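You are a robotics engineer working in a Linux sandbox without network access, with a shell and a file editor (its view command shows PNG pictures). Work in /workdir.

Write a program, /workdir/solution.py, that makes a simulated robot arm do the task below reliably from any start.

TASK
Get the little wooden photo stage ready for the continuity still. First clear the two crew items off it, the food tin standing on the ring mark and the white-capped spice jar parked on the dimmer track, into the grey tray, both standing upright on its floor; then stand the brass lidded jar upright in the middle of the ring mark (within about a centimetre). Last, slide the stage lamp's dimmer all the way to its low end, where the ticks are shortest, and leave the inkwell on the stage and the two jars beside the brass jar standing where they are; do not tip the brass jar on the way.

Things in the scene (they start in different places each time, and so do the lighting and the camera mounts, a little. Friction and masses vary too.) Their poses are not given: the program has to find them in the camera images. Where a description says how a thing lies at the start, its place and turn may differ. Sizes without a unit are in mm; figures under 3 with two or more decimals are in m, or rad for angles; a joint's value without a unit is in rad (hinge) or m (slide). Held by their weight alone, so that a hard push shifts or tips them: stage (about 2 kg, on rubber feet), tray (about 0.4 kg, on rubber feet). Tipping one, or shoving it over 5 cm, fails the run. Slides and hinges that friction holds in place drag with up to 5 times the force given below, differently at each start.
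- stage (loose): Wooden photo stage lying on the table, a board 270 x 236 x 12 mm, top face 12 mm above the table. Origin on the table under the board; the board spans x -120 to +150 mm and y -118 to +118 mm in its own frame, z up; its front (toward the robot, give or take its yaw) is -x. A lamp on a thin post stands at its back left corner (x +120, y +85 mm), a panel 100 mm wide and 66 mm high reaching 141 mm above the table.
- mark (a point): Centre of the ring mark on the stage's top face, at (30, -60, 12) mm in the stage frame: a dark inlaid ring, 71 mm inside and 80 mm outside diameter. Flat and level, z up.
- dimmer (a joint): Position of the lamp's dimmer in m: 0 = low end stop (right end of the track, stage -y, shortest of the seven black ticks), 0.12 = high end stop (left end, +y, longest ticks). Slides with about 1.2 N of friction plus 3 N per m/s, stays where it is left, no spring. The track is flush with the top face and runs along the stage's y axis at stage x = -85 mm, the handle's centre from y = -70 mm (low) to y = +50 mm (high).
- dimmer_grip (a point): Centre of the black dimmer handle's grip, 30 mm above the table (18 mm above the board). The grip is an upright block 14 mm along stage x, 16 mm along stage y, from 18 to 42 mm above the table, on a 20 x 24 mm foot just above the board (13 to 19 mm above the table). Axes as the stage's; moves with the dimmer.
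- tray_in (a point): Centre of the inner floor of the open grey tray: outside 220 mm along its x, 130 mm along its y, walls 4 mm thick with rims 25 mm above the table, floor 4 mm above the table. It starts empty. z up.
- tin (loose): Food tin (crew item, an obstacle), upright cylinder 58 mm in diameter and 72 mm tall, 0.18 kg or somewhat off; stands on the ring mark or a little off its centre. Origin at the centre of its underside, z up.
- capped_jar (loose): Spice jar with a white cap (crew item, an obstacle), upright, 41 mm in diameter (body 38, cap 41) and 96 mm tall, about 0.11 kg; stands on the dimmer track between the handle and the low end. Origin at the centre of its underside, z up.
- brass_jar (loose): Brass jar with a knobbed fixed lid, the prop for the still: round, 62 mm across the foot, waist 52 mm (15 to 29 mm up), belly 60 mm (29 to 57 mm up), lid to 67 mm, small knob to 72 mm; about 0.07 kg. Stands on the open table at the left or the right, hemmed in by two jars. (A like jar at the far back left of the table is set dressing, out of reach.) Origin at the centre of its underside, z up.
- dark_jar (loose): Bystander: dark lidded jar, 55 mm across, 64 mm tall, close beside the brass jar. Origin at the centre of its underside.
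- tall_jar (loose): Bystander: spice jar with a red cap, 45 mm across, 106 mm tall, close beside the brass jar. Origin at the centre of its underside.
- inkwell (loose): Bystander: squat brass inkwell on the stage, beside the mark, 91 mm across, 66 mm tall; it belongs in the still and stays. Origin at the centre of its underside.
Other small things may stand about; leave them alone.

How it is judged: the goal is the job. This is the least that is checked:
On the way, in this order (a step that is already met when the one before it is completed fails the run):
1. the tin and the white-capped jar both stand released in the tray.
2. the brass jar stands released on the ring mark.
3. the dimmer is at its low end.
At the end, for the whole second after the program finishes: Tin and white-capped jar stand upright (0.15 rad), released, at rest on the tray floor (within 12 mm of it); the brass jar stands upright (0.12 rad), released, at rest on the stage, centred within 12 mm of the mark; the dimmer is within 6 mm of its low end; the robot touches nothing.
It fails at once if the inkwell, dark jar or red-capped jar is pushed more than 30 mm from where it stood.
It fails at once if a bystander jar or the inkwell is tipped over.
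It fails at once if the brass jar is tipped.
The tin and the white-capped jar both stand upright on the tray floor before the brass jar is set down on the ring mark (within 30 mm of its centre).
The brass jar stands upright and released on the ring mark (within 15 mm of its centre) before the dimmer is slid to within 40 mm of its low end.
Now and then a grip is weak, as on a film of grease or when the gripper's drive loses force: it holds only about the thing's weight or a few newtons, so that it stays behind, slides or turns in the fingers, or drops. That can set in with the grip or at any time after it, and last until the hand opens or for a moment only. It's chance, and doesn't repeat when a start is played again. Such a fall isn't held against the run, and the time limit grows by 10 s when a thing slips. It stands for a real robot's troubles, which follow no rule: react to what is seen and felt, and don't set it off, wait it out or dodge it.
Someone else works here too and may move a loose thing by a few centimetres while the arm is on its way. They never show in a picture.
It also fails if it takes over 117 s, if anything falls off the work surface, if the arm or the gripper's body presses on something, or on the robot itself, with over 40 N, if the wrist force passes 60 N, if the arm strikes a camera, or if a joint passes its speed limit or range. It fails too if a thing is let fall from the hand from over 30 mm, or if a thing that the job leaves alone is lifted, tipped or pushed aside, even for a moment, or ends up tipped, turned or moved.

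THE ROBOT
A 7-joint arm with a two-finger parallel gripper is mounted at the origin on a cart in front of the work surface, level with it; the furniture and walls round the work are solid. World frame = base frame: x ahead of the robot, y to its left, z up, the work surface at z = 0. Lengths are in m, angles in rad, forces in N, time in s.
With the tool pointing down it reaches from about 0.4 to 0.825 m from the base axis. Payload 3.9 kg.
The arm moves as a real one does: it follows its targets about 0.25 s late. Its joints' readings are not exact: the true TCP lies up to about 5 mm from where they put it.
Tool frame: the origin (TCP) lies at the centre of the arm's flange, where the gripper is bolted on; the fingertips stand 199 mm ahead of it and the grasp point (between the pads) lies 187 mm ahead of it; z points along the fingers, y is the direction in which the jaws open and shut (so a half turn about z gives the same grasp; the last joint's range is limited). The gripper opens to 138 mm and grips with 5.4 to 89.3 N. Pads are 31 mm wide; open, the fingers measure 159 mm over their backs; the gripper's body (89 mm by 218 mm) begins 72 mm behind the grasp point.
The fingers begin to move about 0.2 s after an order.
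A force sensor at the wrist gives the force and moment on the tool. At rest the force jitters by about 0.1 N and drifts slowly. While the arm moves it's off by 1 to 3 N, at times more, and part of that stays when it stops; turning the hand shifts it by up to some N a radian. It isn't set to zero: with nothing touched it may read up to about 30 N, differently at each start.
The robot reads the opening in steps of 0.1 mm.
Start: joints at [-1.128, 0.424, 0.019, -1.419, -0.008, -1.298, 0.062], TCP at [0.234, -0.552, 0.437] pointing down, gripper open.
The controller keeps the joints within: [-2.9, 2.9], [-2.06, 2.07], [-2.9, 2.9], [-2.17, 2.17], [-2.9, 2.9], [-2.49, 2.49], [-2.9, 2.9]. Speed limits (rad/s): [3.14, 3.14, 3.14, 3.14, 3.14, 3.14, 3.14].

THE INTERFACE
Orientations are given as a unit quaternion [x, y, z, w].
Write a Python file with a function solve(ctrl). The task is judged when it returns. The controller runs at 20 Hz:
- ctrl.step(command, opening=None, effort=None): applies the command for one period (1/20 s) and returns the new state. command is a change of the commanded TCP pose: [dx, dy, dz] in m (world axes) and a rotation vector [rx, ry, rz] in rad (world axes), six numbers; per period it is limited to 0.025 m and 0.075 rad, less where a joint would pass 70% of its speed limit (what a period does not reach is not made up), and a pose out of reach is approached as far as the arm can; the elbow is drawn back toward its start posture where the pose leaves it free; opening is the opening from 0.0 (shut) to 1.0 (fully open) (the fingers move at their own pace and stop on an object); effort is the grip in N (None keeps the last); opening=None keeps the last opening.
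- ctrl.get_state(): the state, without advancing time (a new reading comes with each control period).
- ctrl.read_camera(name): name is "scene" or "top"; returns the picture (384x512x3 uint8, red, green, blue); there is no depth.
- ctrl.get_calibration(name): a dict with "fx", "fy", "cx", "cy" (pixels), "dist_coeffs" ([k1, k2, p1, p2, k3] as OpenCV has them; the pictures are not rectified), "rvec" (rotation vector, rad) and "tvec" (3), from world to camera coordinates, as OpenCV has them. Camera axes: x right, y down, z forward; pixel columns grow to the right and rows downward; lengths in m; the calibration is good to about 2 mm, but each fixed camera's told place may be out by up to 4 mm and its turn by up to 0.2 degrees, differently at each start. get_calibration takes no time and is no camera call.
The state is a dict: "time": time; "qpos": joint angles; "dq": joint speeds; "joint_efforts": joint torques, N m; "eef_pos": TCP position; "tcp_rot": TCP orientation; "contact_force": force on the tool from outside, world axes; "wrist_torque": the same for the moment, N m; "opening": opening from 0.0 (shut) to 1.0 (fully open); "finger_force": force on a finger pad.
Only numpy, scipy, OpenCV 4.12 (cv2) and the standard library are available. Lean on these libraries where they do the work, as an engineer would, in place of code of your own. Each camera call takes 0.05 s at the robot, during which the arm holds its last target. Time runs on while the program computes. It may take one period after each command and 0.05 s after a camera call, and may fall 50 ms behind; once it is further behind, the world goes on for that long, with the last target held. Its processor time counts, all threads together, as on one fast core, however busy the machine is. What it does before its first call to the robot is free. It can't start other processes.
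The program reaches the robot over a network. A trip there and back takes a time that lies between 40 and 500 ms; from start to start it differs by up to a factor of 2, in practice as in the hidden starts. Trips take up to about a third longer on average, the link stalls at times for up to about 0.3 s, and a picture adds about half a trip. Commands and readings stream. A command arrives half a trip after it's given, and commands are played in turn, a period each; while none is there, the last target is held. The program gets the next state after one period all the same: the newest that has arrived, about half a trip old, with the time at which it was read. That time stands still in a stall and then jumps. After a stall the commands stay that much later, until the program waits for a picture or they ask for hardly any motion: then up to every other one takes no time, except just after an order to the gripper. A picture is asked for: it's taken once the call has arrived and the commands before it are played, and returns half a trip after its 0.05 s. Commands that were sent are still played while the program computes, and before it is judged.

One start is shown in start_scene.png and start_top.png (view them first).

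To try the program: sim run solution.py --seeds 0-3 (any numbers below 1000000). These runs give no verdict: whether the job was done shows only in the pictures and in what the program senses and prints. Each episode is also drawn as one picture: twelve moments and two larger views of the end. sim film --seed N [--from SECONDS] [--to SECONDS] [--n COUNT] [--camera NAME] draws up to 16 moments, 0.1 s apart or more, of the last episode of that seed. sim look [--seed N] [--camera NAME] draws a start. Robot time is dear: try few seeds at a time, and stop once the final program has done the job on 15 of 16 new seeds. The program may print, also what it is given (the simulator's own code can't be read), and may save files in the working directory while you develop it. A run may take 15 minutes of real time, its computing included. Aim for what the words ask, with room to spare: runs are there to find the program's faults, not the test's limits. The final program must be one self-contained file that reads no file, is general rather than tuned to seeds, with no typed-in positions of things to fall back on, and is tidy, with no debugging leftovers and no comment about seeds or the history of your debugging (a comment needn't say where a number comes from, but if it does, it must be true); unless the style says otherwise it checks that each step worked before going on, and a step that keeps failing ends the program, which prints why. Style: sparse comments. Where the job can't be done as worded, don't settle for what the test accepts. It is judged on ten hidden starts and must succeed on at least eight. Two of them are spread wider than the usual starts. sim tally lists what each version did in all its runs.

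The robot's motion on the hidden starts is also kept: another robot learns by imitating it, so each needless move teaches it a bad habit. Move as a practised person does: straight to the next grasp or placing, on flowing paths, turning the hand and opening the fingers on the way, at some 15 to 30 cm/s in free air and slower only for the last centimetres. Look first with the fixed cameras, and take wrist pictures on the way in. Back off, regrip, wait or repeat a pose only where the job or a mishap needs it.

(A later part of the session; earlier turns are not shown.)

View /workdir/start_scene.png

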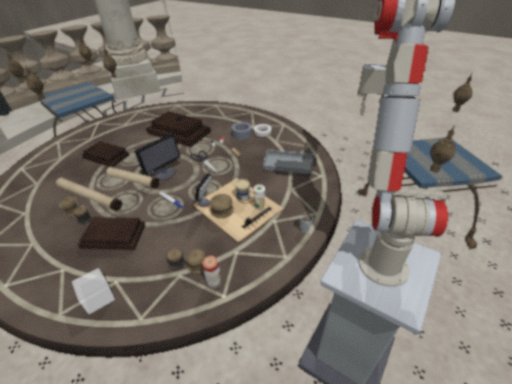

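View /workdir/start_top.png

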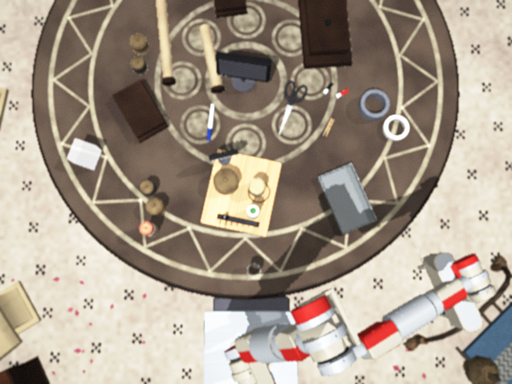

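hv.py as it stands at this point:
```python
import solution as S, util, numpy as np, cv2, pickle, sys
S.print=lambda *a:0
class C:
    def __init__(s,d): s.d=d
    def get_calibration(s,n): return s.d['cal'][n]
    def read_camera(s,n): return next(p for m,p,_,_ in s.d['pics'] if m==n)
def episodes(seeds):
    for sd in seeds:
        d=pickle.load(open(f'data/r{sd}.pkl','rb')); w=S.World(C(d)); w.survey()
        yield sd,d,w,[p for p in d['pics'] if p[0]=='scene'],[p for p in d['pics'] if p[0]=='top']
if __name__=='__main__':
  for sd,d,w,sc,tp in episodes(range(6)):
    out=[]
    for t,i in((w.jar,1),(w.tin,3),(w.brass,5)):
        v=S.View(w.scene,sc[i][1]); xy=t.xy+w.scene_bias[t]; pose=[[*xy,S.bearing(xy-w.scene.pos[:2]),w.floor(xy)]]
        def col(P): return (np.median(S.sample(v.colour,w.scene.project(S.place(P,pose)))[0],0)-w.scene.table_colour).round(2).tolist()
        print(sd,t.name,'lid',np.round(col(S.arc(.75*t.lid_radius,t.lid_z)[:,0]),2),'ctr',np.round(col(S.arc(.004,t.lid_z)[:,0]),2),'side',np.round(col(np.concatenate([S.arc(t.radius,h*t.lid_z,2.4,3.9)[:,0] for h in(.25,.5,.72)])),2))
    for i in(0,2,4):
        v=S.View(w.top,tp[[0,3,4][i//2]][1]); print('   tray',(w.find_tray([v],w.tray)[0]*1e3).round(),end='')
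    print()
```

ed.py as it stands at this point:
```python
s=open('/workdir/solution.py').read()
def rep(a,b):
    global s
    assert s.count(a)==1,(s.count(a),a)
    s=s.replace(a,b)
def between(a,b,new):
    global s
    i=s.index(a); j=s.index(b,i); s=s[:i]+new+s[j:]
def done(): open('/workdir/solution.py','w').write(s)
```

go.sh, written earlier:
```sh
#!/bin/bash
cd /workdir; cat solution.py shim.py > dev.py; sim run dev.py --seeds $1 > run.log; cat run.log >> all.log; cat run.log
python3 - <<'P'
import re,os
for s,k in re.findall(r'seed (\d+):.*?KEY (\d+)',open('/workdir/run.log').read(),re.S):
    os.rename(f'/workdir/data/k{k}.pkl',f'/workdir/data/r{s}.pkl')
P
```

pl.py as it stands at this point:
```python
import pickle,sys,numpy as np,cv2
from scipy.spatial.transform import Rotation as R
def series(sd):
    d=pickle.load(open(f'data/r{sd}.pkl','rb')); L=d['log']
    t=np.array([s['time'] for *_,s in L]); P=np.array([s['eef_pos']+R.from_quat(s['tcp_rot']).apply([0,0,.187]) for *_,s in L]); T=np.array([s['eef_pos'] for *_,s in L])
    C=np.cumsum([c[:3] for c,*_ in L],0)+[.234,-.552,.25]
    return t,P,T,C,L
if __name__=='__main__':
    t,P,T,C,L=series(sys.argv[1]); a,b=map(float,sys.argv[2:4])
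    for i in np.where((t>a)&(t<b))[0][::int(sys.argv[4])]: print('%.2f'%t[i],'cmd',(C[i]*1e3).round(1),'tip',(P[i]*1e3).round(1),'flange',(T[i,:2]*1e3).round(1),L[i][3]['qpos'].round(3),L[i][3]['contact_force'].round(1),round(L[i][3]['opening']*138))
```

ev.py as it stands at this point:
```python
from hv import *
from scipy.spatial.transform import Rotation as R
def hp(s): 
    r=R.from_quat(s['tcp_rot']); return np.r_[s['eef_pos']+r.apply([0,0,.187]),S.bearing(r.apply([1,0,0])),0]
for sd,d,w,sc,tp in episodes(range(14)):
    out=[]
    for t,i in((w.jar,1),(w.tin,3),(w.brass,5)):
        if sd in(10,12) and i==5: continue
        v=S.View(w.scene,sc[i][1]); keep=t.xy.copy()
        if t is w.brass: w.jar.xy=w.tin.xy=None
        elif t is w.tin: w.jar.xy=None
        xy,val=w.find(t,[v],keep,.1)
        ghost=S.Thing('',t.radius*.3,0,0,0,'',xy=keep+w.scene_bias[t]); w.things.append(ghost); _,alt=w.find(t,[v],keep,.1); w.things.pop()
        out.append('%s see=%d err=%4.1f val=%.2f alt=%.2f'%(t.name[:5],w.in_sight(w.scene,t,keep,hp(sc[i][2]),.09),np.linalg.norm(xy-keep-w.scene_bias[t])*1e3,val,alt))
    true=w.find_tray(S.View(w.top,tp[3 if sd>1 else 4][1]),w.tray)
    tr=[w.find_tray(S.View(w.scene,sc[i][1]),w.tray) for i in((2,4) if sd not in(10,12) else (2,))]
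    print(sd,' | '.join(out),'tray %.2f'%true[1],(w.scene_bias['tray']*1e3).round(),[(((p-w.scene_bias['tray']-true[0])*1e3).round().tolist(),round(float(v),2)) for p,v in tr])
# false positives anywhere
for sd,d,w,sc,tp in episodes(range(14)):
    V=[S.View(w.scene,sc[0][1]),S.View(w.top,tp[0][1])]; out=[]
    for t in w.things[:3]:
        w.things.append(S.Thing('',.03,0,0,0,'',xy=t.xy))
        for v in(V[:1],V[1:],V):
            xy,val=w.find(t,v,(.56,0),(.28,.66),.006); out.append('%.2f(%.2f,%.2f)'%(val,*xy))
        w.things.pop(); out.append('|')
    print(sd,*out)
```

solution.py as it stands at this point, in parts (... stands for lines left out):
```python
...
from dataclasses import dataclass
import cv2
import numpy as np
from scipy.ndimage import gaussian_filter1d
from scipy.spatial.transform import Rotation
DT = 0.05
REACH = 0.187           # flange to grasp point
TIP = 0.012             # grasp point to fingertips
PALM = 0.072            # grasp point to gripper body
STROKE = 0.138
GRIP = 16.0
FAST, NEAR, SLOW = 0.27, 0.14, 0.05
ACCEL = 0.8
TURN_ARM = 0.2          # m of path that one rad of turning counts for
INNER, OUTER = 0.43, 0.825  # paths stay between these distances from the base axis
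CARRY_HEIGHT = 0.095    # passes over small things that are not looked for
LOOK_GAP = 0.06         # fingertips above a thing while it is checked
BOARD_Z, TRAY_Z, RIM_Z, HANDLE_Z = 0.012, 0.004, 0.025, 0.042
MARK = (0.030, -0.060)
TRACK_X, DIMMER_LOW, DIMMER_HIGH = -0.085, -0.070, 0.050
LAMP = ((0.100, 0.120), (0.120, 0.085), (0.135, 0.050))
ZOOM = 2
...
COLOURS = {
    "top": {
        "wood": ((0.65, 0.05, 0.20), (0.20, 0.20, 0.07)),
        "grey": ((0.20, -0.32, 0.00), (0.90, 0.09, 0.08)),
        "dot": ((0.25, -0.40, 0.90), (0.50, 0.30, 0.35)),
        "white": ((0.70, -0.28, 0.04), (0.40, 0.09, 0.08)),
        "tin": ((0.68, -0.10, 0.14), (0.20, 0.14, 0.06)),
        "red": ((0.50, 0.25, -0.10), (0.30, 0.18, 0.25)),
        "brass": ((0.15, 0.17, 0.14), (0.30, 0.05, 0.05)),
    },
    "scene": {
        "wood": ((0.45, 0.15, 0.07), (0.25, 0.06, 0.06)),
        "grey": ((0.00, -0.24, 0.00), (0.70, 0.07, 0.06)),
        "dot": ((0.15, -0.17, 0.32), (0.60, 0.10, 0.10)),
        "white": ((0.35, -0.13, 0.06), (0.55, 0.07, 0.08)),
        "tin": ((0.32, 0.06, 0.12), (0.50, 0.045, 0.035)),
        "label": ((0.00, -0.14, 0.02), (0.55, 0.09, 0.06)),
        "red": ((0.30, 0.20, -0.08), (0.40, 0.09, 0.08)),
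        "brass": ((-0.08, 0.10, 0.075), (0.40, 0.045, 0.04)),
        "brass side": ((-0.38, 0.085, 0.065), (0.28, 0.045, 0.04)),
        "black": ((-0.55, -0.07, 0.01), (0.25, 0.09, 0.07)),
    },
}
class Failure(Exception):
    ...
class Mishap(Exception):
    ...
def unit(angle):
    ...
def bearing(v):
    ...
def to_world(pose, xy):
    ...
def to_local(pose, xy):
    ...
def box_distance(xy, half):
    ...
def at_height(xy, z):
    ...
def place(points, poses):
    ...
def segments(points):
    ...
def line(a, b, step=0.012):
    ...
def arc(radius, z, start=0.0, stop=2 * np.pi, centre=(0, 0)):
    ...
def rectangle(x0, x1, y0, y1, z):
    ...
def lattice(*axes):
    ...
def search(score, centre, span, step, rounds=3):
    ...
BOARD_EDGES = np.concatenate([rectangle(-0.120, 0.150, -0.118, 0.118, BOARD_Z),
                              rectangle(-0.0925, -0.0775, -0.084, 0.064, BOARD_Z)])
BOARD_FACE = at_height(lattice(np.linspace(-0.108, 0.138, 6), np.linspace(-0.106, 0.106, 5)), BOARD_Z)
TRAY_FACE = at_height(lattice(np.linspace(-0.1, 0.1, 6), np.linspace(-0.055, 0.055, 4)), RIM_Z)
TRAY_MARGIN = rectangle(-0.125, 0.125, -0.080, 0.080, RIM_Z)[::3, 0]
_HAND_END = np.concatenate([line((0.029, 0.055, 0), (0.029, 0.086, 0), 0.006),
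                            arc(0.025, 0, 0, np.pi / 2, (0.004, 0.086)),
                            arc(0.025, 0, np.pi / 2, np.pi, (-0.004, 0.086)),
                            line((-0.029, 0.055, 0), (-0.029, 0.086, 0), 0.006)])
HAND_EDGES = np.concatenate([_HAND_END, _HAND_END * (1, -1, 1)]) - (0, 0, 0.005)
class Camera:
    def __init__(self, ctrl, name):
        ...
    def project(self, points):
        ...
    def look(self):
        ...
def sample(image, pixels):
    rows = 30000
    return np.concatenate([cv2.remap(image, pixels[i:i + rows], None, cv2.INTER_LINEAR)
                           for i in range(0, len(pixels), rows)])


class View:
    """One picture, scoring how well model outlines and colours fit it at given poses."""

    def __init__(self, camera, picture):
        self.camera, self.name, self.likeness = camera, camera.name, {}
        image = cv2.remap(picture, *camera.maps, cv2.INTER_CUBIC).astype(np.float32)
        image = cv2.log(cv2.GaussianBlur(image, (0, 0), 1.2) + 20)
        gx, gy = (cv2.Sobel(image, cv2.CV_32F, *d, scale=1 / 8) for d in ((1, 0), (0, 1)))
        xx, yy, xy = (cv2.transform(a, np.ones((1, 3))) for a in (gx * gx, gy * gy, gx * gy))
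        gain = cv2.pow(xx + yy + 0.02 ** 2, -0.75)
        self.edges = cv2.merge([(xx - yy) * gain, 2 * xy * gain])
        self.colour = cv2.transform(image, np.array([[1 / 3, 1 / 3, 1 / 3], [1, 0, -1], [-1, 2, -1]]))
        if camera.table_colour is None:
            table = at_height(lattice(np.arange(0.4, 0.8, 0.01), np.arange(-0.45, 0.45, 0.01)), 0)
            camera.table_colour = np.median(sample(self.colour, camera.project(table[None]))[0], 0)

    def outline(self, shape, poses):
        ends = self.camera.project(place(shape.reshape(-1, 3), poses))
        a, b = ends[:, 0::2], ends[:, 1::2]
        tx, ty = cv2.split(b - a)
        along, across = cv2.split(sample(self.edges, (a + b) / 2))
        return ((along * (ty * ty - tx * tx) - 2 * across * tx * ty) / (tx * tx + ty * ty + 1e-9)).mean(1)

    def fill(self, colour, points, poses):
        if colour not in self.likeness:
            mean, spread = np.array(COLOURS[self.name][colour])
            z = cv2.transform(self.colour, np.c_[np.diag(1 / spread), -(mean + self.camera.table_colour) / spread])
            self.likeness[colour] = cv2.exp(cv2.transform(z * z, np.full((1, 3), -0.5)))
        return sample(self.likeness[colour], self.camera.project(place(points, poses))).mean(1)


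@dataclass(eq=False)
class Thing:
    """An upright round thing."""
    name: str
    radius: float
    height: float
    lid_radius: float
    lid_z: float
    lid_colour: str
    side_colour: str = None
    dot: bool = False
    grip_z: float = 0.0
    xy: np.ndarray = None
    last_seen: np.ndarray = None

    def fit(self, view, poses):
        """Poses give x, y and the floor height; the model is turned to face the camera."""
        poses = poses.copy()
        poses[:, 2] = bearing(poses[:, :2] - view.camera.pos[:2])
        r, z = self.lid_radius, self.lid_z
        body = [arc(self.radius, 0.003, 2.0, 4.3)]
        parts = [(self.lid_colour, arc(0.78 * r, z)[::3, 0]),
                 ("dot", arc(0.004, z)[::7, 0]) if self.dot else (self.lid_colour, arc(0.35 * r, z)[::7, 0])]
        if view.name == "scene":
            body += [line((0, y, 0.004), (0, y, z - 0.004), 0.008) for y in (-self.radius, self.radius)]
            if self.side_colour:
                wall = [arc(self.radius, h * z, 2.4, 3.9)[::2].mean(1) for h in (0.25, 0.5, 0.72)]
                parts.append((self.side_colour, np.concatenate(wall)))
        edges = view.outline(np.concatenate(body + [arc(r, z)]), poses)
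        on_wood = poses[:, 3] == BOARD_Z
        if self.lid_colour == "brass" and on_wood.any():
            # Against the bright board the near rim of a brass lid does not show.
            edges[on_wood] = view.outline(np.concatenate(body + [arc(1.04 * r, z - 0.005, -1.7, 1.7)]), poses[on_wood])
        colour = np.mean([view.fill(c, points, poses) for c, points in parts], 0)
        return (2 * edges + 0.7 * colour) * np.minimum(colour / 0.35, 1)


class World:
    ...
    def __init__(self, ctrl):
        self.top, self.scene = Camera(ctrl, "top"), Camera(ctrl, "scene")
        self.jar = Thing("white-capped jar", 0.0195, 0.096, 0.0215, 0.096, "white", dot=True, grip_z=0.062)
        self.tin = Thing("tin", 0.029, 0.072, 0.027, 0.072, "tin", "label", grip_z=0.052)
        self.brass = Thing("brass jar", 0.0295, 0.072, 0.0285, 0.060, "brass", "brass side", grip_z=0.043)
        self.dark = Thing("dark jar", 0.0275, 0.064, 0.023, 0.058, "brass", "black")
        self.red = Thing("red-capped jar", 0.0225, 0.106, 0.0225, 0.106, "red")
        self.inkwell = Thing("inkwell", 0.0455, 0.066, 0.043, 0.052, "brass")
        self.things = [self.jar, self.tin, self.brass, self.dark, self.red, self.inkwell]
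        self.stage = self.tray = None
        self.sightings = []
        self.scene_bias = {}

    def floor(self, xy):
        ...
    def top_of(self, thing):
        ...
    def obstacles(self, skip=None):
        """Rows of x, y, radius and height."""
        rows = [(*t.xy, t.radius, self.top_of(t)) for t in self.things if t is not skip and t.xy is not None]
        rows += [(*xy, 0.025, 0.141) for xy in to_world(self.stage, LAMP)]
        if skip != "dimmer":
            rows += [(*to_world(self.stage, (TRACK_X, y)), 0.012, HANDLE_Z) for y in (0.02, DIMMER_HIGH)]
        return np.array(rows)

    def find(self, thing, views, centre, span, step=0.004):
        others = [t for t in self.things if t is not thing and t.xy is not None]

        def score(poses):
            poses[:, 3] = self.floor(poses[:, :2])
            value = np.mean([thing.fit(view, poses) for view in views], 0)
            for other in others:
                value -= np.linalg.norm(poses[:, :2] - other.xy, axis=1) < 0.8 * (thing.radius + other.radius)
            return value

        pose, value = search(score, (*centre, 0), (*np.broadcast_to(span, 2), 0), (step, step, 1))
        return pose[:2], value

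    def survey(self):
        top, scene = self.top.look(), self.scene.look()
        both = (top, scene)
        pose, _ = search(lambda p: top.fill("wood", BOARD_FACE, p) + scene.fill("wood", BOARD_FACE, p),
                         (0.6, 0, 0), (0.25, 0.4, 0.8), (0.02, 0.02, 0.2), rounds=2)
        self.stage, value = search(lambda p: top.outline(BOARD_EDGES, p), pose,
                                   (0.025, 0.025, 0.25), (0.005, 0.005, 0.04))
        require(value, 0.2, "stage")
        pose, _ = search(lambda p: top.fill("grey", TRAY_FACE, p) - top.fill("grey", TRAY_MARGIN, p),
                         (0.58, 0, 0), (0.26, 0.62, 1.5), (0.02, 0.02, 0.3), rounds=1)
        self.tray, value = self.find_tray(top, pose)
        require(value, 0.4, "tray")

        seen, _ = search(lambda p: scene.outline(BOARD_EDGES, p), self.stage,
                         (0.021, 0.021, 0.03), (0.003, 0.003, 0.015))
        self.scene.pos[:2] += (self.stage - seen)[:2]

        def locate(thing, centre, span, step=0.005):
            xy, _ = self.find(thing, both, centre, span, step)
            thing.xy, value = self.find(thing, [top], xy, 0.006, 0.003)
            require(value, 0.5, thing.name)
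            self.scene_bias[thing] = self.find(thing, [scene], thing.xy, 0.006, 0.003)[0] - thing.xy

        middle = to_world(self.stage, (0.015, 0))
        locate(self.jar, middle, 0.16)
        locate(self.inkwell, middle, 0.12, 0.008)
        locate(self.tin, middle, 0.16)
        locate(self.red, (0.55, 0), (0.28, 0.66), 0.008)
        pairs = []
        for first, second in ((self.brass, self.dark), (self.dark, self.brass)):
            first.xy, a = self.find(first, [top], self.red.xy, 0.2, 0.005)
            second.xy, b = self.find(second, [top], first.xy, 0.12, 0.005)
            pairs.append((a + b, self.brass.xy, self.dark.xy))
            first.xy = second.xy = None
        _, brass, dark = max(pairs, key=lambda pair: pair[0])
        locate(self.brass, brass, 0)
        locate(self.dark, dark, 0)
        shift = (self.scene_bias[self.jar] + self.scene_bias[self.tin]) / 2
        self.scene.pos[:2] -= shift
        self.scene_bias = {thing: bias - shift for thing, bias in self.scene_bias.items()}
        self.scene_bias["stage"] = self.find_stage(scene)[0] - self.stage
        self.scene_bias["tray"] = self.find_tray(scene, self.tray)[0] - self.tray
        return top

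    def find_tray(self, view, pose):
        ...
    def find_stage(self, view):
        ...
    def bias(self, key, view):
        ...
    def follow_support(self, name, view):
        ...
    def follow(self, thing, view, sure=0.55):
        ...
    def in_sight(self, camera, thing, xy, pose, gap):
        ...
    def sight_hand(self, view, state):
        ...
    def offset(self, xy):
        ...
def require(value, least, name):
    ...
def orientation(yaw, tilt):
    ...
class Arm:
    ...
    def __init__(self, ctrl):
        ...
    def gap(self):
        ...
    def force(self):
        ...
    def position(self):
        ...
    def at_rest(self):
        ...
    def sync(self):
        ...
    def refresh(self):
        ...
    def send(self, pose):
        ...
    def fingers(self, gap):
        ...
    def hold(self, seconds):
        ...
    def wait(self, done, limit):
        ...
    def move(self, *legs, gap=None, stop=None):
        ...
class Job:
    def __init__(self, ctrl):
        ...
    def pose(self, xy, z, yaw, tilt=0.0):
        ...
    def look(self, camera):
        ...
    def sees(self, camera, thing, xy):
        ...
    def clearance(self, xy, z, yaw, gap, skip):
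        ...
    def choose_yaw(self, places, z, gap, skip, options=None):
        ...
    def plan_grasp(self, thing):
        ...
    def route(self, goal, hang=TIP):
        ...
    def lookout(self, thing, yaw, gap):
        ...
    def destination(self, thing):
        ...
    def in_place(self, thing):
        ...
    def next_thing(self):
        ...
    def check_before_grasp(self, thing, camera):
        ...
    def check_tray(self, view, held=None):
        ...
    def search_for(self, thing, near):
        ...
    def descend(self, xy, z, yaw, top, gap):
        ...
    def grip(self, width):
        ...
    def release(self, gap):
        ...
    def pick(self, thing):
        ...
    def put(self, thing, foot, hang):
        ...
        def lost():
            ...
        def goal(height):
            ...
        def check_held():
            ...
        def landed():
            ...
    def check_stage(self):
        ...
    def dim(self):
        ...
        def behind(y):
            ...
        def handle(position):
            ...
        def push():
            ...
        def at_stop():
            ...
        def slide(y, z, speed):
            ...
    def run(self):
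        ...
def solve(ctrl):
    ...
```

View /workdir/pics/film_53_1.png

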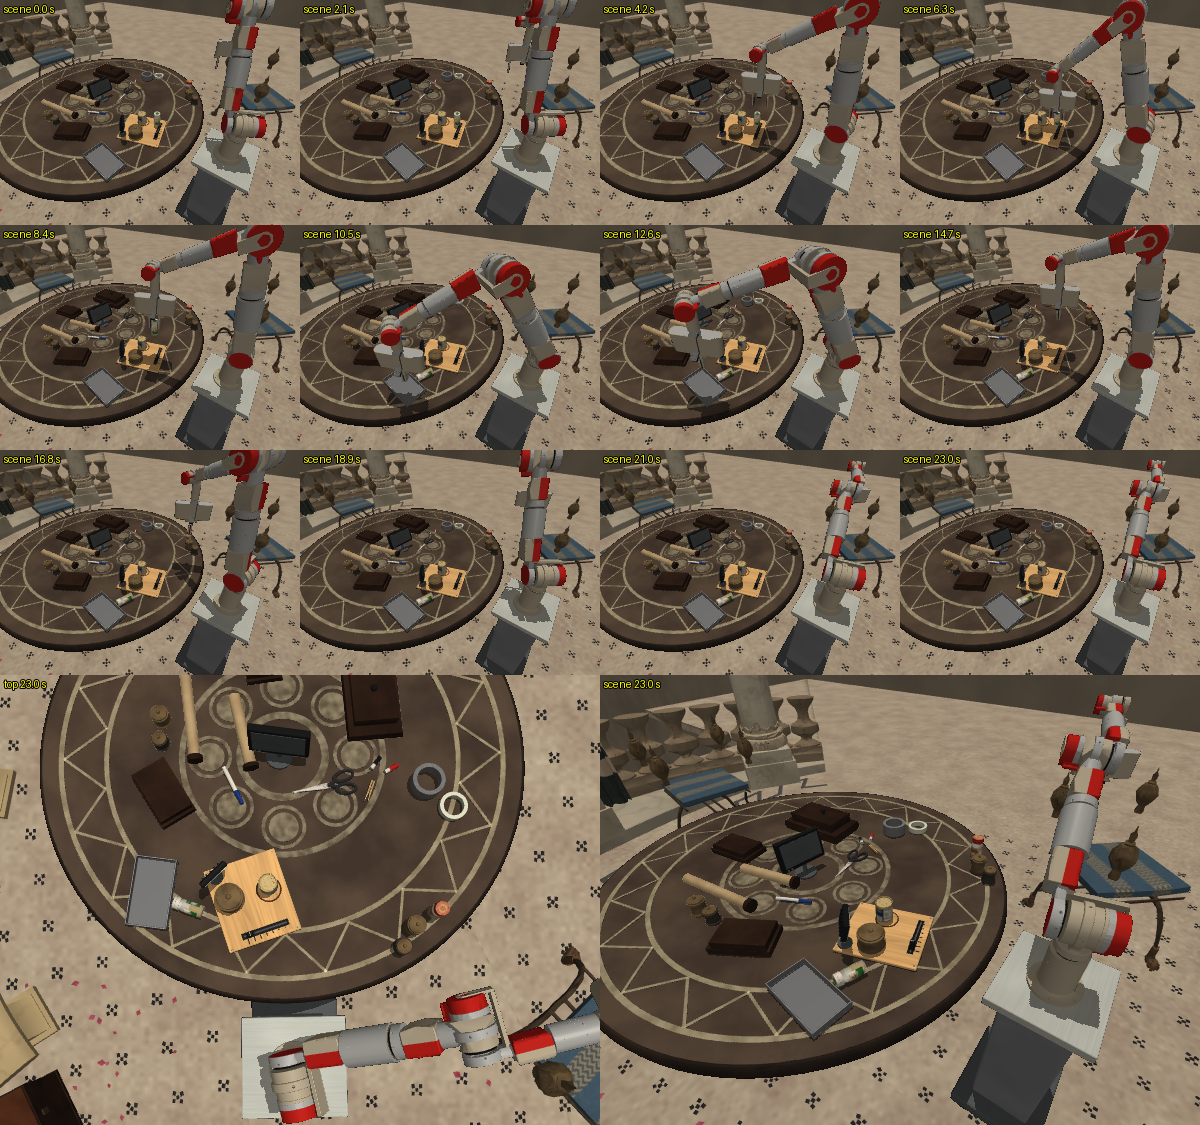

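```bash
cd /workdir; cp data/r1.pkl data/r901.pkl; sed -i 's/^FAULTS=.*/FAULTS=(2,)/' shim.py; ./go.sh 0,5 | grep  "seed\|search\|views\| scene \[\|STOP\|Trying\|CHECK\|INJ"; cp data/r0.pkl data/r900.pkl; cp data/r5.pkl data/r905.pkl; sed -i 's/^FAULTS=.*/FAULTS=(3,)/' shim.py; ./go.sh 6 | grep  "seed\|search\|views\| scene \[\|STOP\|Trying\|CHECK\|INJ";cp data/r6.pkl data/r906.pkl
python3 - <<'E'
import pickle,numpy as np,cv2,util
ims=[]
for sd in(901,900,905,906):
    d=pickle.load(open(f'data/r{sd}.pkl','rb'))
    for n in('top','scene'):
        p=[p for m,p,_,_ in d['pics'] if m==n][-1]
        ims.append(cv2.resize(p[110:290,90:410] if n=='top' else p[130:310,90:410],None,fx=3,fy=3,interpolation=cv2.INTER_CUBIC))
util.save('z.png',util.grid(ims,2))
E
```

View /workdir/pics/z.png

```text
seed 0: ran (32.86 s, 1.09 s of it while the program computed)
    18.3 INJECT 2
    19.6   searching for tin [0.431 0.292]
    21.3     scene [0.388 0.339] 0.5534318
    24.8     views 2 [0.553 0.052] 0.45385972
    24.8     views 1 [0.553 0.052] 0.90702134
    28.4     views 2 [0.528 0.091] 0.42279044
    28.4     views 1 [0.528 0.091] 0.8449673
    28.4 STOPPED cannot find the tin standing anywhere
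    31.1 CHECK stage [ 0.   0.  -5.6]
    31.1 CHECK white-capped jar [46.7 -0.8] 1.23
    31.1 CHECK brass jar [ -21.2 -371.1] 1.05
seed 5: ran (59.2 s, 1.99 s of it while the program computed)
    20.3 INJECT 2
    21.7   searching for tin [ 0.491 -0.428]
    23.5     scene [ 0.499 -0.332] 0.2530639
    27.3     views 2 [ 0.782 -0.505] 0.53663224
    27.3     views 1 [ 0.783 -0.505] 0.9031499
    27.3 Trying again: the tin slipped out of the fingers
    30.4   searching for tin [ 0.783 -0.505]
    32.1     scene [ 0.751 -0.446] 0.16755287
    36.3     views 2 [0.625 0.006] 0.54173315
    36.3     views 1 [ 0.783 -0.505] 0.88575906
    36.3 Trying again: the tin was not where it had been
    39.7   searching for tin [ 0.783 -0.505]
    41.3     scene [ 0.851 -0.401] 0.18123907
    45.6     views 2 [0.625 0.006] 0.5458238
    45.6     views 1 [ 0.783 -0.505] 0.9072471
    45.6 Trying again: the tin was not where it had been
    48.9   searching for tin [ 0.783 -0.505]
    50.5     scene [ 0.85  -0.403] 0.19881813
    54.7     views 2 [0.625 0.005] 0.5457009
    54.8     views 1 [ 0.783 -0.505] 0.89690524
    54.8 STOPPED the tin was not where it had been
    57.4 CHECK stage [0. 0. 0.]
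    57.4 CHECK white-capped jar [49.2  0.2] 1.35
    57.4 CHECK tin [218.8 157.3] 0.87
    57.4 CHECK brass jar [-195.3  431.1] 0.7
seed 0 drawn, picture: /workdir/pics/film_55_0.png
seed 5 drawn, picture: /workdir/pics/film_55_5.png
seed 6: ran (56.9 s, 1.32 s of it while the program computed)
    31.6 INJECT 3
    33.3   searching for brass jar [0.67  0.036]
    35.2     scene [0.568 0.025] 0.73469776
    35.2 Trying again: the brass jar slipped out of the fingers
    39.2   searching for brass jar [0.572 0.019]
    41.2     scene [0.563 0.028] 0.7280111
    41.2 Trying again: the brass jar was not taken
    44.9   searching for brass jar [0.566 0.022]
    46.9     scene [0.562 0.03 ] 0.6819272
    46.9 Trying again: the brass jar was not taken
    50.5   searching for brass jar [0.565 0.025]
    52.6     scene [0.558 0.031] 0.6919459
    52.6 STOPPED the brass jar was not taken
    55.0 CHECK stage [ 0.  -0.6  0. ]
    55.0 CHECK white-capped jar [46.6 -0.1] 1.26
    55.0 CHECK tin [-48.6   1.3] 1.22
    55.0 CHECK brass jar [-101.7  -12.6] 1.0
seed 6 drawn, picture: /workdir/pics/film_56_6.png
```

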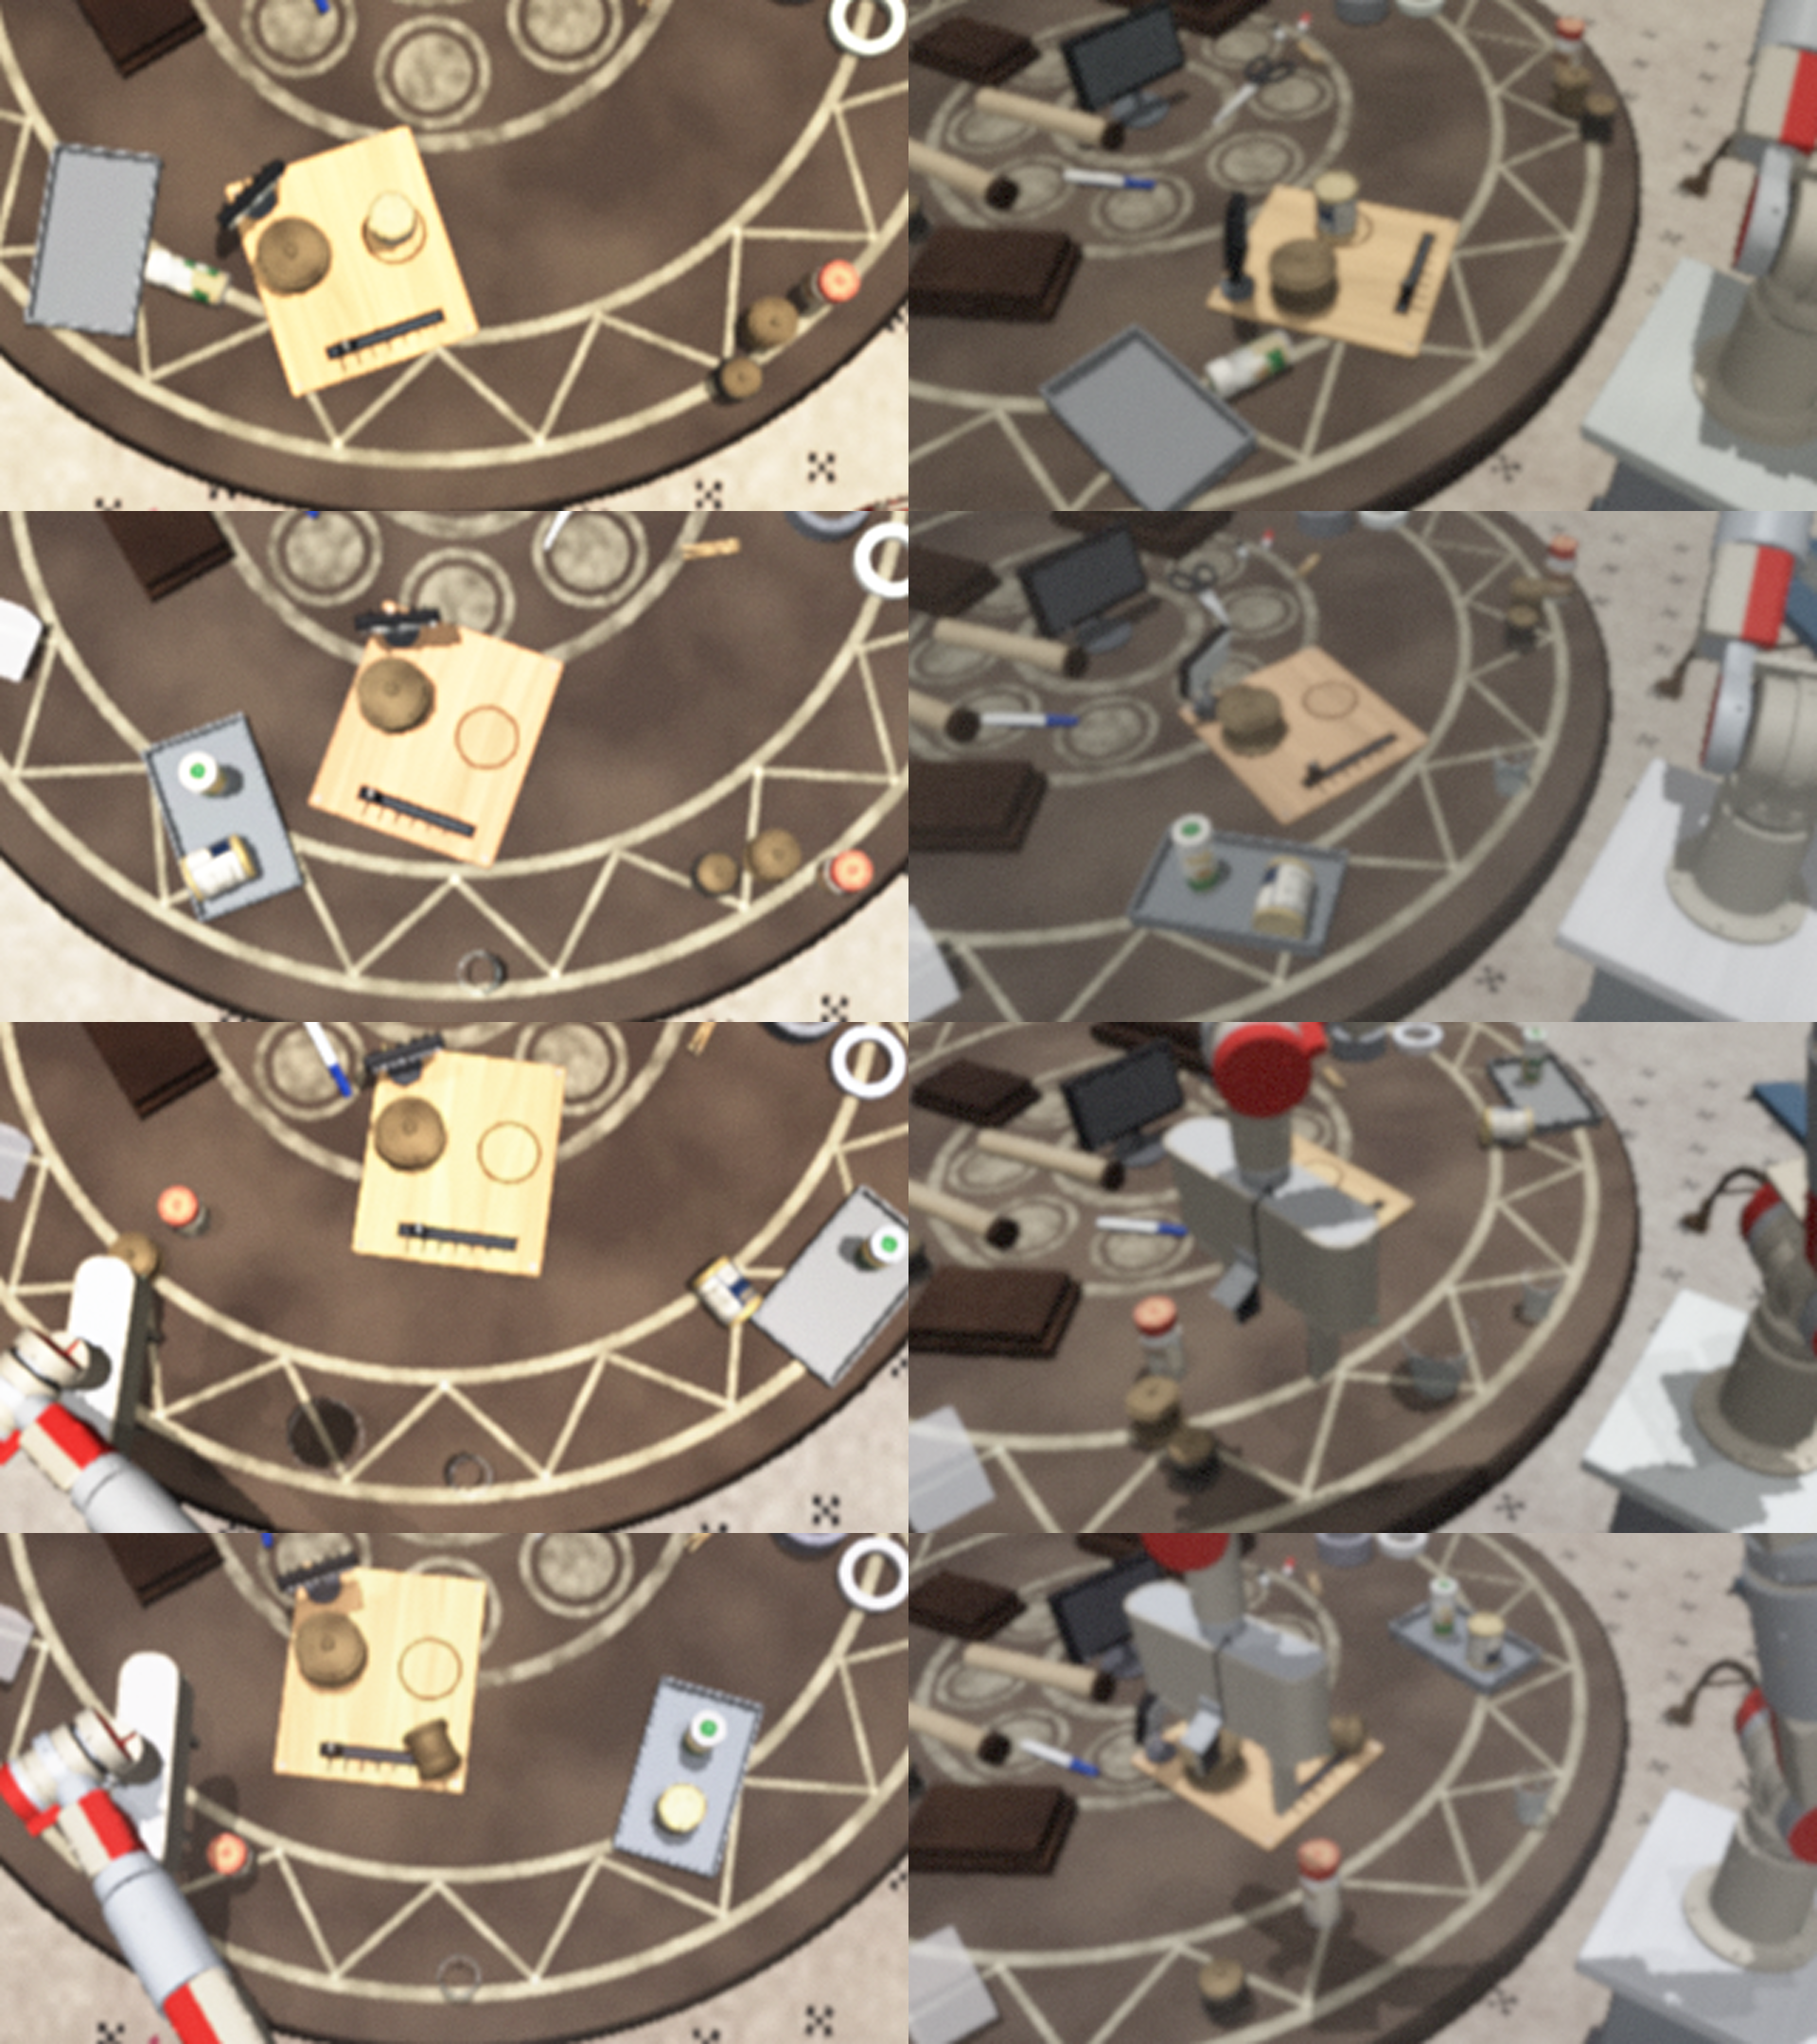

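```bash
cd /workdir; cat > ly.py <<'E'
from hv import *
G={901:('jar',0,(0.49,0.30)),900:('tin',.004,(.425,.29)),905:('tin',0,(.50,-.335)),906:('brass',.012,(.565,.03))}
ims=[]
for sd,d,w,sc,tp in episodes(G):
    k,f,xy=G[sd]; t=getattr(w,k); v=S.View(w.top,tp[-1][1]); h=t.height if k!='brass' else .064
    sh=S.rectangle(-h/2,h/2,-t.radius,t.radius,t.radius+f)
    p,val=S.search(lambda p:v.outline(sh,p),(*xy,0),(.02,.02,1.6),(.003,.003,.1)); print(sd,p,val)
    P=S.place(S.at_height(S.lattice(np.arange(-.05,.05,.00025),np.arange(-.07,.07,.00025))[:,::-1],f+1.4*t.radius),[[*p,0]]).reshape(400,560,3)
    im=cv2.remap(cv2.remap(tp[-1][1],*w.top.maps,cv2.INTER_CUBIC),w.top.project(P),None,cv2.INTER_CUBIC); ims.append(im)
    C=cv2.remap(v.colour,w.top.project(P),None,1)-w.top.table_colour
    for x in range(-48,49,8): print('   ',x,C[130:270,280+x*4].mean(0).round(2),C[130:270,280+x*4].std(0).round(2))
util.save('z.png',util.grid(ims,2))
E
python3 ly.py
```

View /workdir/pics/z.png

```text
901 [0.49133333 0.325      1.23333333] 0.28197134
    -48 [ 0.42 -0.07  0.1 ] [0.11 0.01 0.03]
    -40 [ 0.58 -0.    0.18] [0.13 0.04 0.03]
    -32 [ 0.44 -0.03  0.32] [0.23 0.06 0.12]
    -24 [ 0.46 -0.05  0.32] [0.21 0.07 0.14]
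    -16 [ 0.58 -0.07  0.23] [0.11 0.07 0.09]
    -8 [ 0.65 -0.16  0.13] [0.12 0.04 0.04]
    0 [ 0.64 -0.27  0.14] [0.26 0.03 0.18]
    8 [ 0.71 -0.27  0.07] [0.15 0.04 0.07]
    16 [ 0.74 -0.27  0.03] [0.09 0.05 0.01]
    24 [ 0.76 -0.28  0.03] [0.08 0.04 0.01]
    32 [ 0.8  -0.29  0.02] [0.03 0.02 0.01]
    40 [ 0.79 -0.29  0.02] [0.04 0.03 0.01]
    48 [ 0.64 -0.23  0.04] [0.09 0.03 0.02]
900 [ 0.41266667  0.3        -1.08888889] 0.26004916
    -48 [ 0.13 -0.04  0.03] [0.27 0.03 0.06]
    -40 [ 0.44 -0.02  0.11] [0.06 0.06 0.03]
    -32 [ 0.58 -0.06  0.12] [0.1  0.05 0.01]
    -24 [ 0.71 -0.24  0.02] [0.06 0.03 0.01]
    -16 [ 0.73 -0.25  0.03] [0.04 0.02 0.01]
    -8 [ 0.72 -0.24  0.03] [0.05 0.02 0.01]
    0 [ 0.7  -0.24  0.03] [0.08 0.02 0.01]
    8 [ 0.67 -0.26  0.02] [0.15 0.05 0.02]
    16 [ 0.66 -0.25  0.02] [0.15 0.05 0.02]
    24 [ 0.64 -0.16  0.06] [0.1  0.03 0.01]
    32 [0.49 0.16 0.27] [0.09 0.05 0.01]
    40 [-0.05 -0.06  0.1 ] [0.03 0.03 0.02]
    48 [ 0.25 -0.32  0.02] [0.08 0.01 0.01]
905 [ 0.50733333 -0.32933333  0.67777778] 0.2887573
    -48 [ 0.24 -0.22  0.  ] [0.37 0.13 0.02]
    -40 [ 0.33 -0.06  0.14] [0.14 0.12 0.06]
    -32 [0.58 0.04 0.26] [0.05 0.06 0.04]
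    -24 [ 0.5  -0.19  0.06] [0.15 0.08 0.01]
    -16 [ 0.49 -0.26  0.03] [0.21 0.07 0.02]
    -8 [ 0.23 -0.51 -0.05] [0.4  0.24 0.09]
    0 [ 0.32 -0.45 -0.03] [0.34 0.18 0.07]
    8 [ 0.68 -0.29  0.04] [0.03 0.02 0.01]
    16 [ 0.7  -0.28  0.04] [0.02 0.02 0.01]
    24 [ 0.69 -0.24  0.07] [0.02 0.02 0.01]
    32 [0.49 0.12 0.27] [0.05 0.03 0.02]
    40 [-0.26  0.08  0.1 ] [0.08 0.01 0.02]
    48 [-0.17  0.   -0.02] [0.01 0.   0.01]
906 [0.56166667 0.02566667 0.44444444] 0.30437514
    -48 [0.5  0.05 0.14] [0.18 0.14 0.04]
    -40 [0.37 0.18 0.13] [0.08 0.04 0.02]
    -32 [-0.13  0.2   0.09] [0.08 0.02 0.01]
    -24 [-0.13  0.18  0.11] [0.06 0.01 0.01]
    -16 [0.05 0.19 0.12] [0.08 0.   0.01]
    -8 [-0.01  0.18  0.11] [0.06 0.   0.01]
    0 [0.02 0.19 0.11] [0.08 0.   0.01]
    8 [0.08 0.19 0.12] [0.11 0.   0.01]
    16 [0.11 0.19 0.13] [0.12 0.01 0.01]
    24 [0.02 0.19 0.12] [0.08 0.   0.01]
    32 [0.29 0.16 0.18] [0.01 0.01 0.01]
    40 [ 0.64 -0.01  0.21] [0.02 0.03 0.  ]
    48 [ 0.67 -0.05  0.19] [0.01 0.03 0.01]
```

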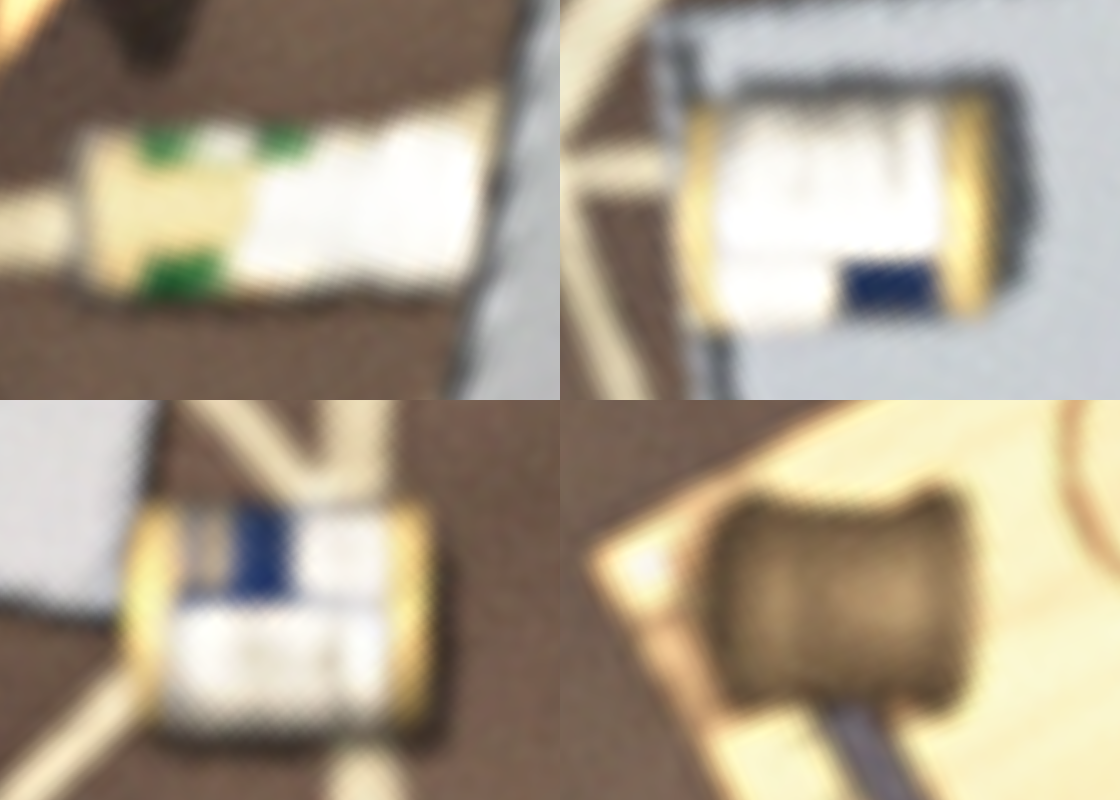

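```bash
cd /workdir; cp solution.py v3.py; python3 - <<'E'
from ed import *
rep('''        "brass": ((0.15, 0.17, 0.14), (0.30, 0.05, 0.05)),
''','''        "brass": ((0.15, 0.17, 0.14), (0.30, 0.05, 0.05)),
        "gold": ((0.52, 0.08, 0.24), (0.25, 0.12, 0.08)),
        "navy": ((-0.30, -0.75, -0.12), (0.50, 0.25, 0.20)),
        "spice": ((0.50, -0.04, 0.26), (0.35, 0.12, 0.13)),
''')
rep('''    """An upright round thing."""''','''    """A round thing; profile (height, radius) and bands (colour, from, to) describe it from the side."""''')
rep("    xy: np.ndarray = None\n    last_seen: np.ndarray = None\n","    profile: tuple = ()\n    bands: tuple = ()\n    foot_colour: str = None\n    xy: np.ndarray = None\n    last_seen: np.ndarray = None\n    heading: float = None   # from foot to lid, if it has fallen over\n")
rep('''        return (2 * edges + 0.7 * colour) * np.minimum(colour / 0.35, 1)
''','''        return combine(edges, colour)

    def fit_lying(self, view, poses):
        """Poses give its middle, its heading and the floor height."""
        middle = (self.height / 2, 0, 0)
        side = at_height(self.profile, self.radius)
        corners = np.concatenate([side, side[::-1] * (1, -1, 1), side[:1]]) - middle
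        edges = view.outline(np.concatenate([line(a, b) for a, b in segments(corners)]), poses)

        def band(colour, start, stop):
            along, round_ = lattice(np.arange(start, stop, 0.009), np.linspace(-0.9, 0.9, 4)).T
            return view.fill(colour, np.c_[along, self.radius * (unit(round_)[:, ::-1] + (0, 1))] - middle, poses)

        value = combine(edges, np.min([band(*b) for b in self.bands], 0))
        return value + 0.5 * band(self.foot_colour, 0.014, 0.034) if self.foot_colour else value
''')
rep("@dataclass(eq=False)",'''def combine(edges, colour):
    return (2 * edges + 0.7 * colour) * np.minimum(colour / 0.35, 1)


@dataclass(eq=False)''')
rep('''dot=True, grip_z=0.062)''','''dot=True, grip_z=0.062,
                         profile=((0, 0.020), (0.096, 0.021)),
                         bands=(("spice", 0.008, 0.036), ("white", 0.060, 0.090)))''')
rep('''"label", grip_z=0.052)''','''"label", grip_z=0.052,
                         profile=((0, 0.029), (0.072, 0.029)), foot_colour="navy",
                         bands=(("gold", 0.004, 0.005), ("white", 0.040, 0.062), ("gold", 0.068, 0.069)))''')
rep('''"brass side", grip_z=0.043)''','''"brass side", grip_z=0.043,
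                           profile=((0, 0.028), (0.007, 0.029), (0.020, 0.025), (0.034, 0.025), (0.055, 0.027),
                                    (0.062, 0.020), (0.067, 0.008)), bands=(("brass", 0.007, 0.060),))''')
between("    def find(self","    def survey",'''    def ruled_out(self, thing, xy):
        """Places out of the arm's reach or taken by something else."""
        out = np.abs(np.linalg.norm(xy, axis=1) - 0.6) > 0.27
        for other in self.things:
            if other is not thing and other.xy is not None:
                out |= np.linalg.norm(xy - other.xy, axis=1) < 0.8 * (thing.radius + other.radius)
        return out

    def find(self, thing, views, centre, span, step=0.004):
        def score(poses):
            poses[:, 3] = self.floor(poses[:, :2])
            return np.mean([thing.fit(view, poses) for view in views], 0) - self.ruled_out(thing, poses[:, :2])

        pose, value = search(score, (*centre, 0), (*np.broadcast_to(span, 2), 0), (step, step, 1))
        return pose[:2], value

    def find_lying(self, thing, view, centre, span):
        def score(poses):
            poses[:, 3] = self.floor(poses[:, :2])
            return thing.fit_lying(view, poses) - self.ruled_out(thing, poses[:, :2])

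        spots = centre + lattice(*[np.arange(-span, span, 0.006)] * 2)
        spots = np.c_[spots, np.zeros(len(spots)), self.floor(spots) + thing.radius]
        spots = spots[(view.fill(thing.lid_colour if thing.side_colour != "label" else "white", arc(0.012, 0)[::7, 0], spots) > 0.2)
                      & ~self.ruled_out(thing, spots[:, :2])]
        if not len(spots):
            return None, 0.0
        poses = np.concatenate([spots + (0, 0, yaw, 0) for yaw in np.arange(24) * np.pi / 12])
        best = poses[score(poses).argmax()]
        return max((search(score, best[:3] + (0, 0, turn), (0.009, 0.009, 0.3), (0.003, 0.003, 0.075))
                    for turn in (0, np.pi)), key=lambda fit: fit[1])

''')
rep('''view.fill(thing.lid_colour if thing.side_colour != "label" else "white", arc(0.012, 0)[::7, 0], spots) > 0.2)''','''sum(view.fill(band[0], arc(0.012, 0)[::7, 0], spots) for band in thing.bands) > 0.25)''')
done()
E
cat > ly2.py <<'E'
from hv import *
import time
G={901:'jar',900:'tin',905:'tin',906:'brass'}
for sd,d,w,sc,tp in episodes(G):
    t=getattr(w,G[sd]); v=S.View(w.top,tp[-1][1]); vs=S.View(w.scene,sc[-1][1])
    if t is not w.jar: w.jar.xy=None
    if t is w.brass: w.tin.xy=None
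    t0=time.time(); p,val=w.find_lying(t,v,np.array((.55,0)),.65)
    flip=S.search(lambda q:t.fit_lying(v,q+(0,0,0,w.floor(p[:2]))),p+(0,0,np.pi),(.009,.009,.3),(.003,.003,.075))[1]
    print(sd,p.round(3),round(val,2),'flip',round(flip,2),round(time.time()-t0,2),'upright there',w.find(t,[v],p[:2],.03)[1],w.find(t,[v,vs],p[:2],.03)[1])
for sd,d,w,sc,tp in episodes((2,3,4,7,8,9,10,11,12,13,14,15,16,17)):
    out=[]
    for j in(0,3,-1):
        v=S.View(w.top,tp[j][1]); keep=[t.xy for t in w.things]
        if j: w.jar.xy=w.tin.xy=w.brass.xy=None
        for t in w.things[:3]:
            p,val=w.find_lying(t,v,np.array((.55,0)),.65); out.append('%.2f(%.2f,%.2f)'%(val,*p[:2]))
        out.append('|')
    print(sd,*out)
E
python3 ly2.py
```

```text
901 [0.491 0.328 1.209] 1.02 flip 0.14 1.01 upright there 0.7937418 0.3965298
900 [0.413 0.302 2.044] 1.0 flip 0.91 0.44 upright there 0.49450257 0.3028292
905 [ 0.504 -0.327  0.744] 1.05 flip 0.94 0.54 upright there 0.3224474 0.18381844
906 [0.558 0.025 3.574] 1.28 flip 1.17 0.03 upright there 0.99519646 0.7386093
2 0.73(0.58,0.04) 0.42(0.60,-0.01) 0.93(0.46,-0.38) | 0.76(0.56,-0.01) 0.42(0.62,0.11) 0.94(0.46,-0.38) | 0.55(0.83,0.22) 0.13(0.62,0.11) 1.00(0.67,-0.00) |
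3 0.66(0.63,-0.17) 0.30(0.63,-0.16) 0.88(0.43,-0.32) | 0.64(0.61,-0.18) 0.33(0.58,-0.16) 0.87(0.42,-0.32) | 0.60(0.54,0.39) 0.17(0.53,-0.01) 1.07(0.67,-0.14) |
4 0.66(0.49,-0.01) 0.27(0.59,-0.11) 0.83(0.46,-0.27) | 0.84(0.60,-0.15) 0.49(0.50,0.01) 0.81(0.46,-0.27) | 0.55(0.81,-0.13) 0.12(0.47,-0.09) 1.05(0.55,-0.10) |
7 0.83(0.49,-0.02) 0.26(0.56,-0.06) 0.95(0.51,-0.34) | 0.71(0.56,-0.02) 0.39(0.55,-0.07) 0.95(0.51,-0.34) | 0.59(0.58,0.34) 0.12(0.43,0.03) 1.00(0.57,-0.08) |
8 0.59(0.56,0.08) 0.41(0.68,0.11) 0.96(0.39,0.36) | 0.73(0.44,0.17) 0.35(0.60,0.06) 0.92(0.39,0.36) | 0.58(0.51,0.21) 0.32(0.54,0.03) 0.99(0.61,0.05) |
9 0.80(0.64,-0.05) 0.51(0.73,-0.03) 0.95(0.43,0.40) | 0.71(0.60,0.08) 0.23(0.59,0.08) 0.95(0.43,0.40) | 0.49(0.39,-0.36) 0.09(0.74,0.14) 1.09(0.69,-0.04) |
10 0.72(0.60,-0.09) 0.34(0.61,-0.09) 0.86(0.54,-0.37) | 0.61(0.77,-0.13) 0.43(0.62,-0.03) 0.86(0.54,-0.38) | 0.67(0.55,0.30) 0.18(0.79,-0.00) 0.99(0.68,-0.10) |
11 0.85(0.51,-0.13) 0.33(0.53,-0.13) 0.81(0.45,0.37) | 0.71(0.54,-0.07) 0.43(0.64,-0.21) 0.81(0.45,0.37) | 0.62(0.52,-0.35) 0.20(0.53,-0.37) 0.96(0.58,-0.18) |
12 0.76(0.52,0.11) 0.66(0.57,0.05) 0.91(0.50,-0.39) | 0.81(0.57,0.01) 0.22(0.46,0.17) 0.91(0.51,-0.39) | 0.58(0.83,-0.14) 0.15(0.45,0.16) 1.03(0.57,0.05) |
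13 0.78(0.48,-0.07) 0.24(0.66,-0.08) 0.93(0.44,-0.26) | 0.70(0.64,-0.13) 0.32(0.47,-0.06) 0.91(0.44,-0.26) | 0.59(0.84,-0.15) 0.11(0.67,0.05) 0.88(0.59,-0.08) |
14 0.73(0.52,-0.16) 0.33(0.56,-0.20) 0.88(0.49,0.39) | 0.73(0.53,-0.17) 0.33(0.50,-0.16) 0.87(0.49,0.39) | 0.65(0.50,-0.01) 0.31(0.50,-0.01) 1.03(0.62,-0.16) |
15 0.71(0.52,-0.03) 0.53(0.61,-0.05) 0.68(0.44,0.50) | 0.70(0.60,-0.08) 0.30(0.61,-0.10) 0.80(0.59,0.09) | 0.57(0.81,-0.15) 0.11(0.53,0.09) 1.00(0.61,-0.07) |
16 0.66(0.57,0.04) 0.32(0.60,-0.01) 0.81(0.52,-0.44) | 0.72(0.51,-0.04) 0.36(0.48,-0.02) 0.82(0.52,-0.44) | 0.52(0.46,0.44) 0.09(0.71,0.12) 0.97(0.59,-0.01) |
17 0.72(0.52,0.04) 0.32(0.49,-0.02) 0.75(0.52,0.41) | 0.71(0.52,-0.04) 0.33(0.57,0.01) 0.73(0.53,0.41) | 0.74(0.59,-0.31) 0.10(0.82,0.17) 0.87(0.60,-0.01) |
```

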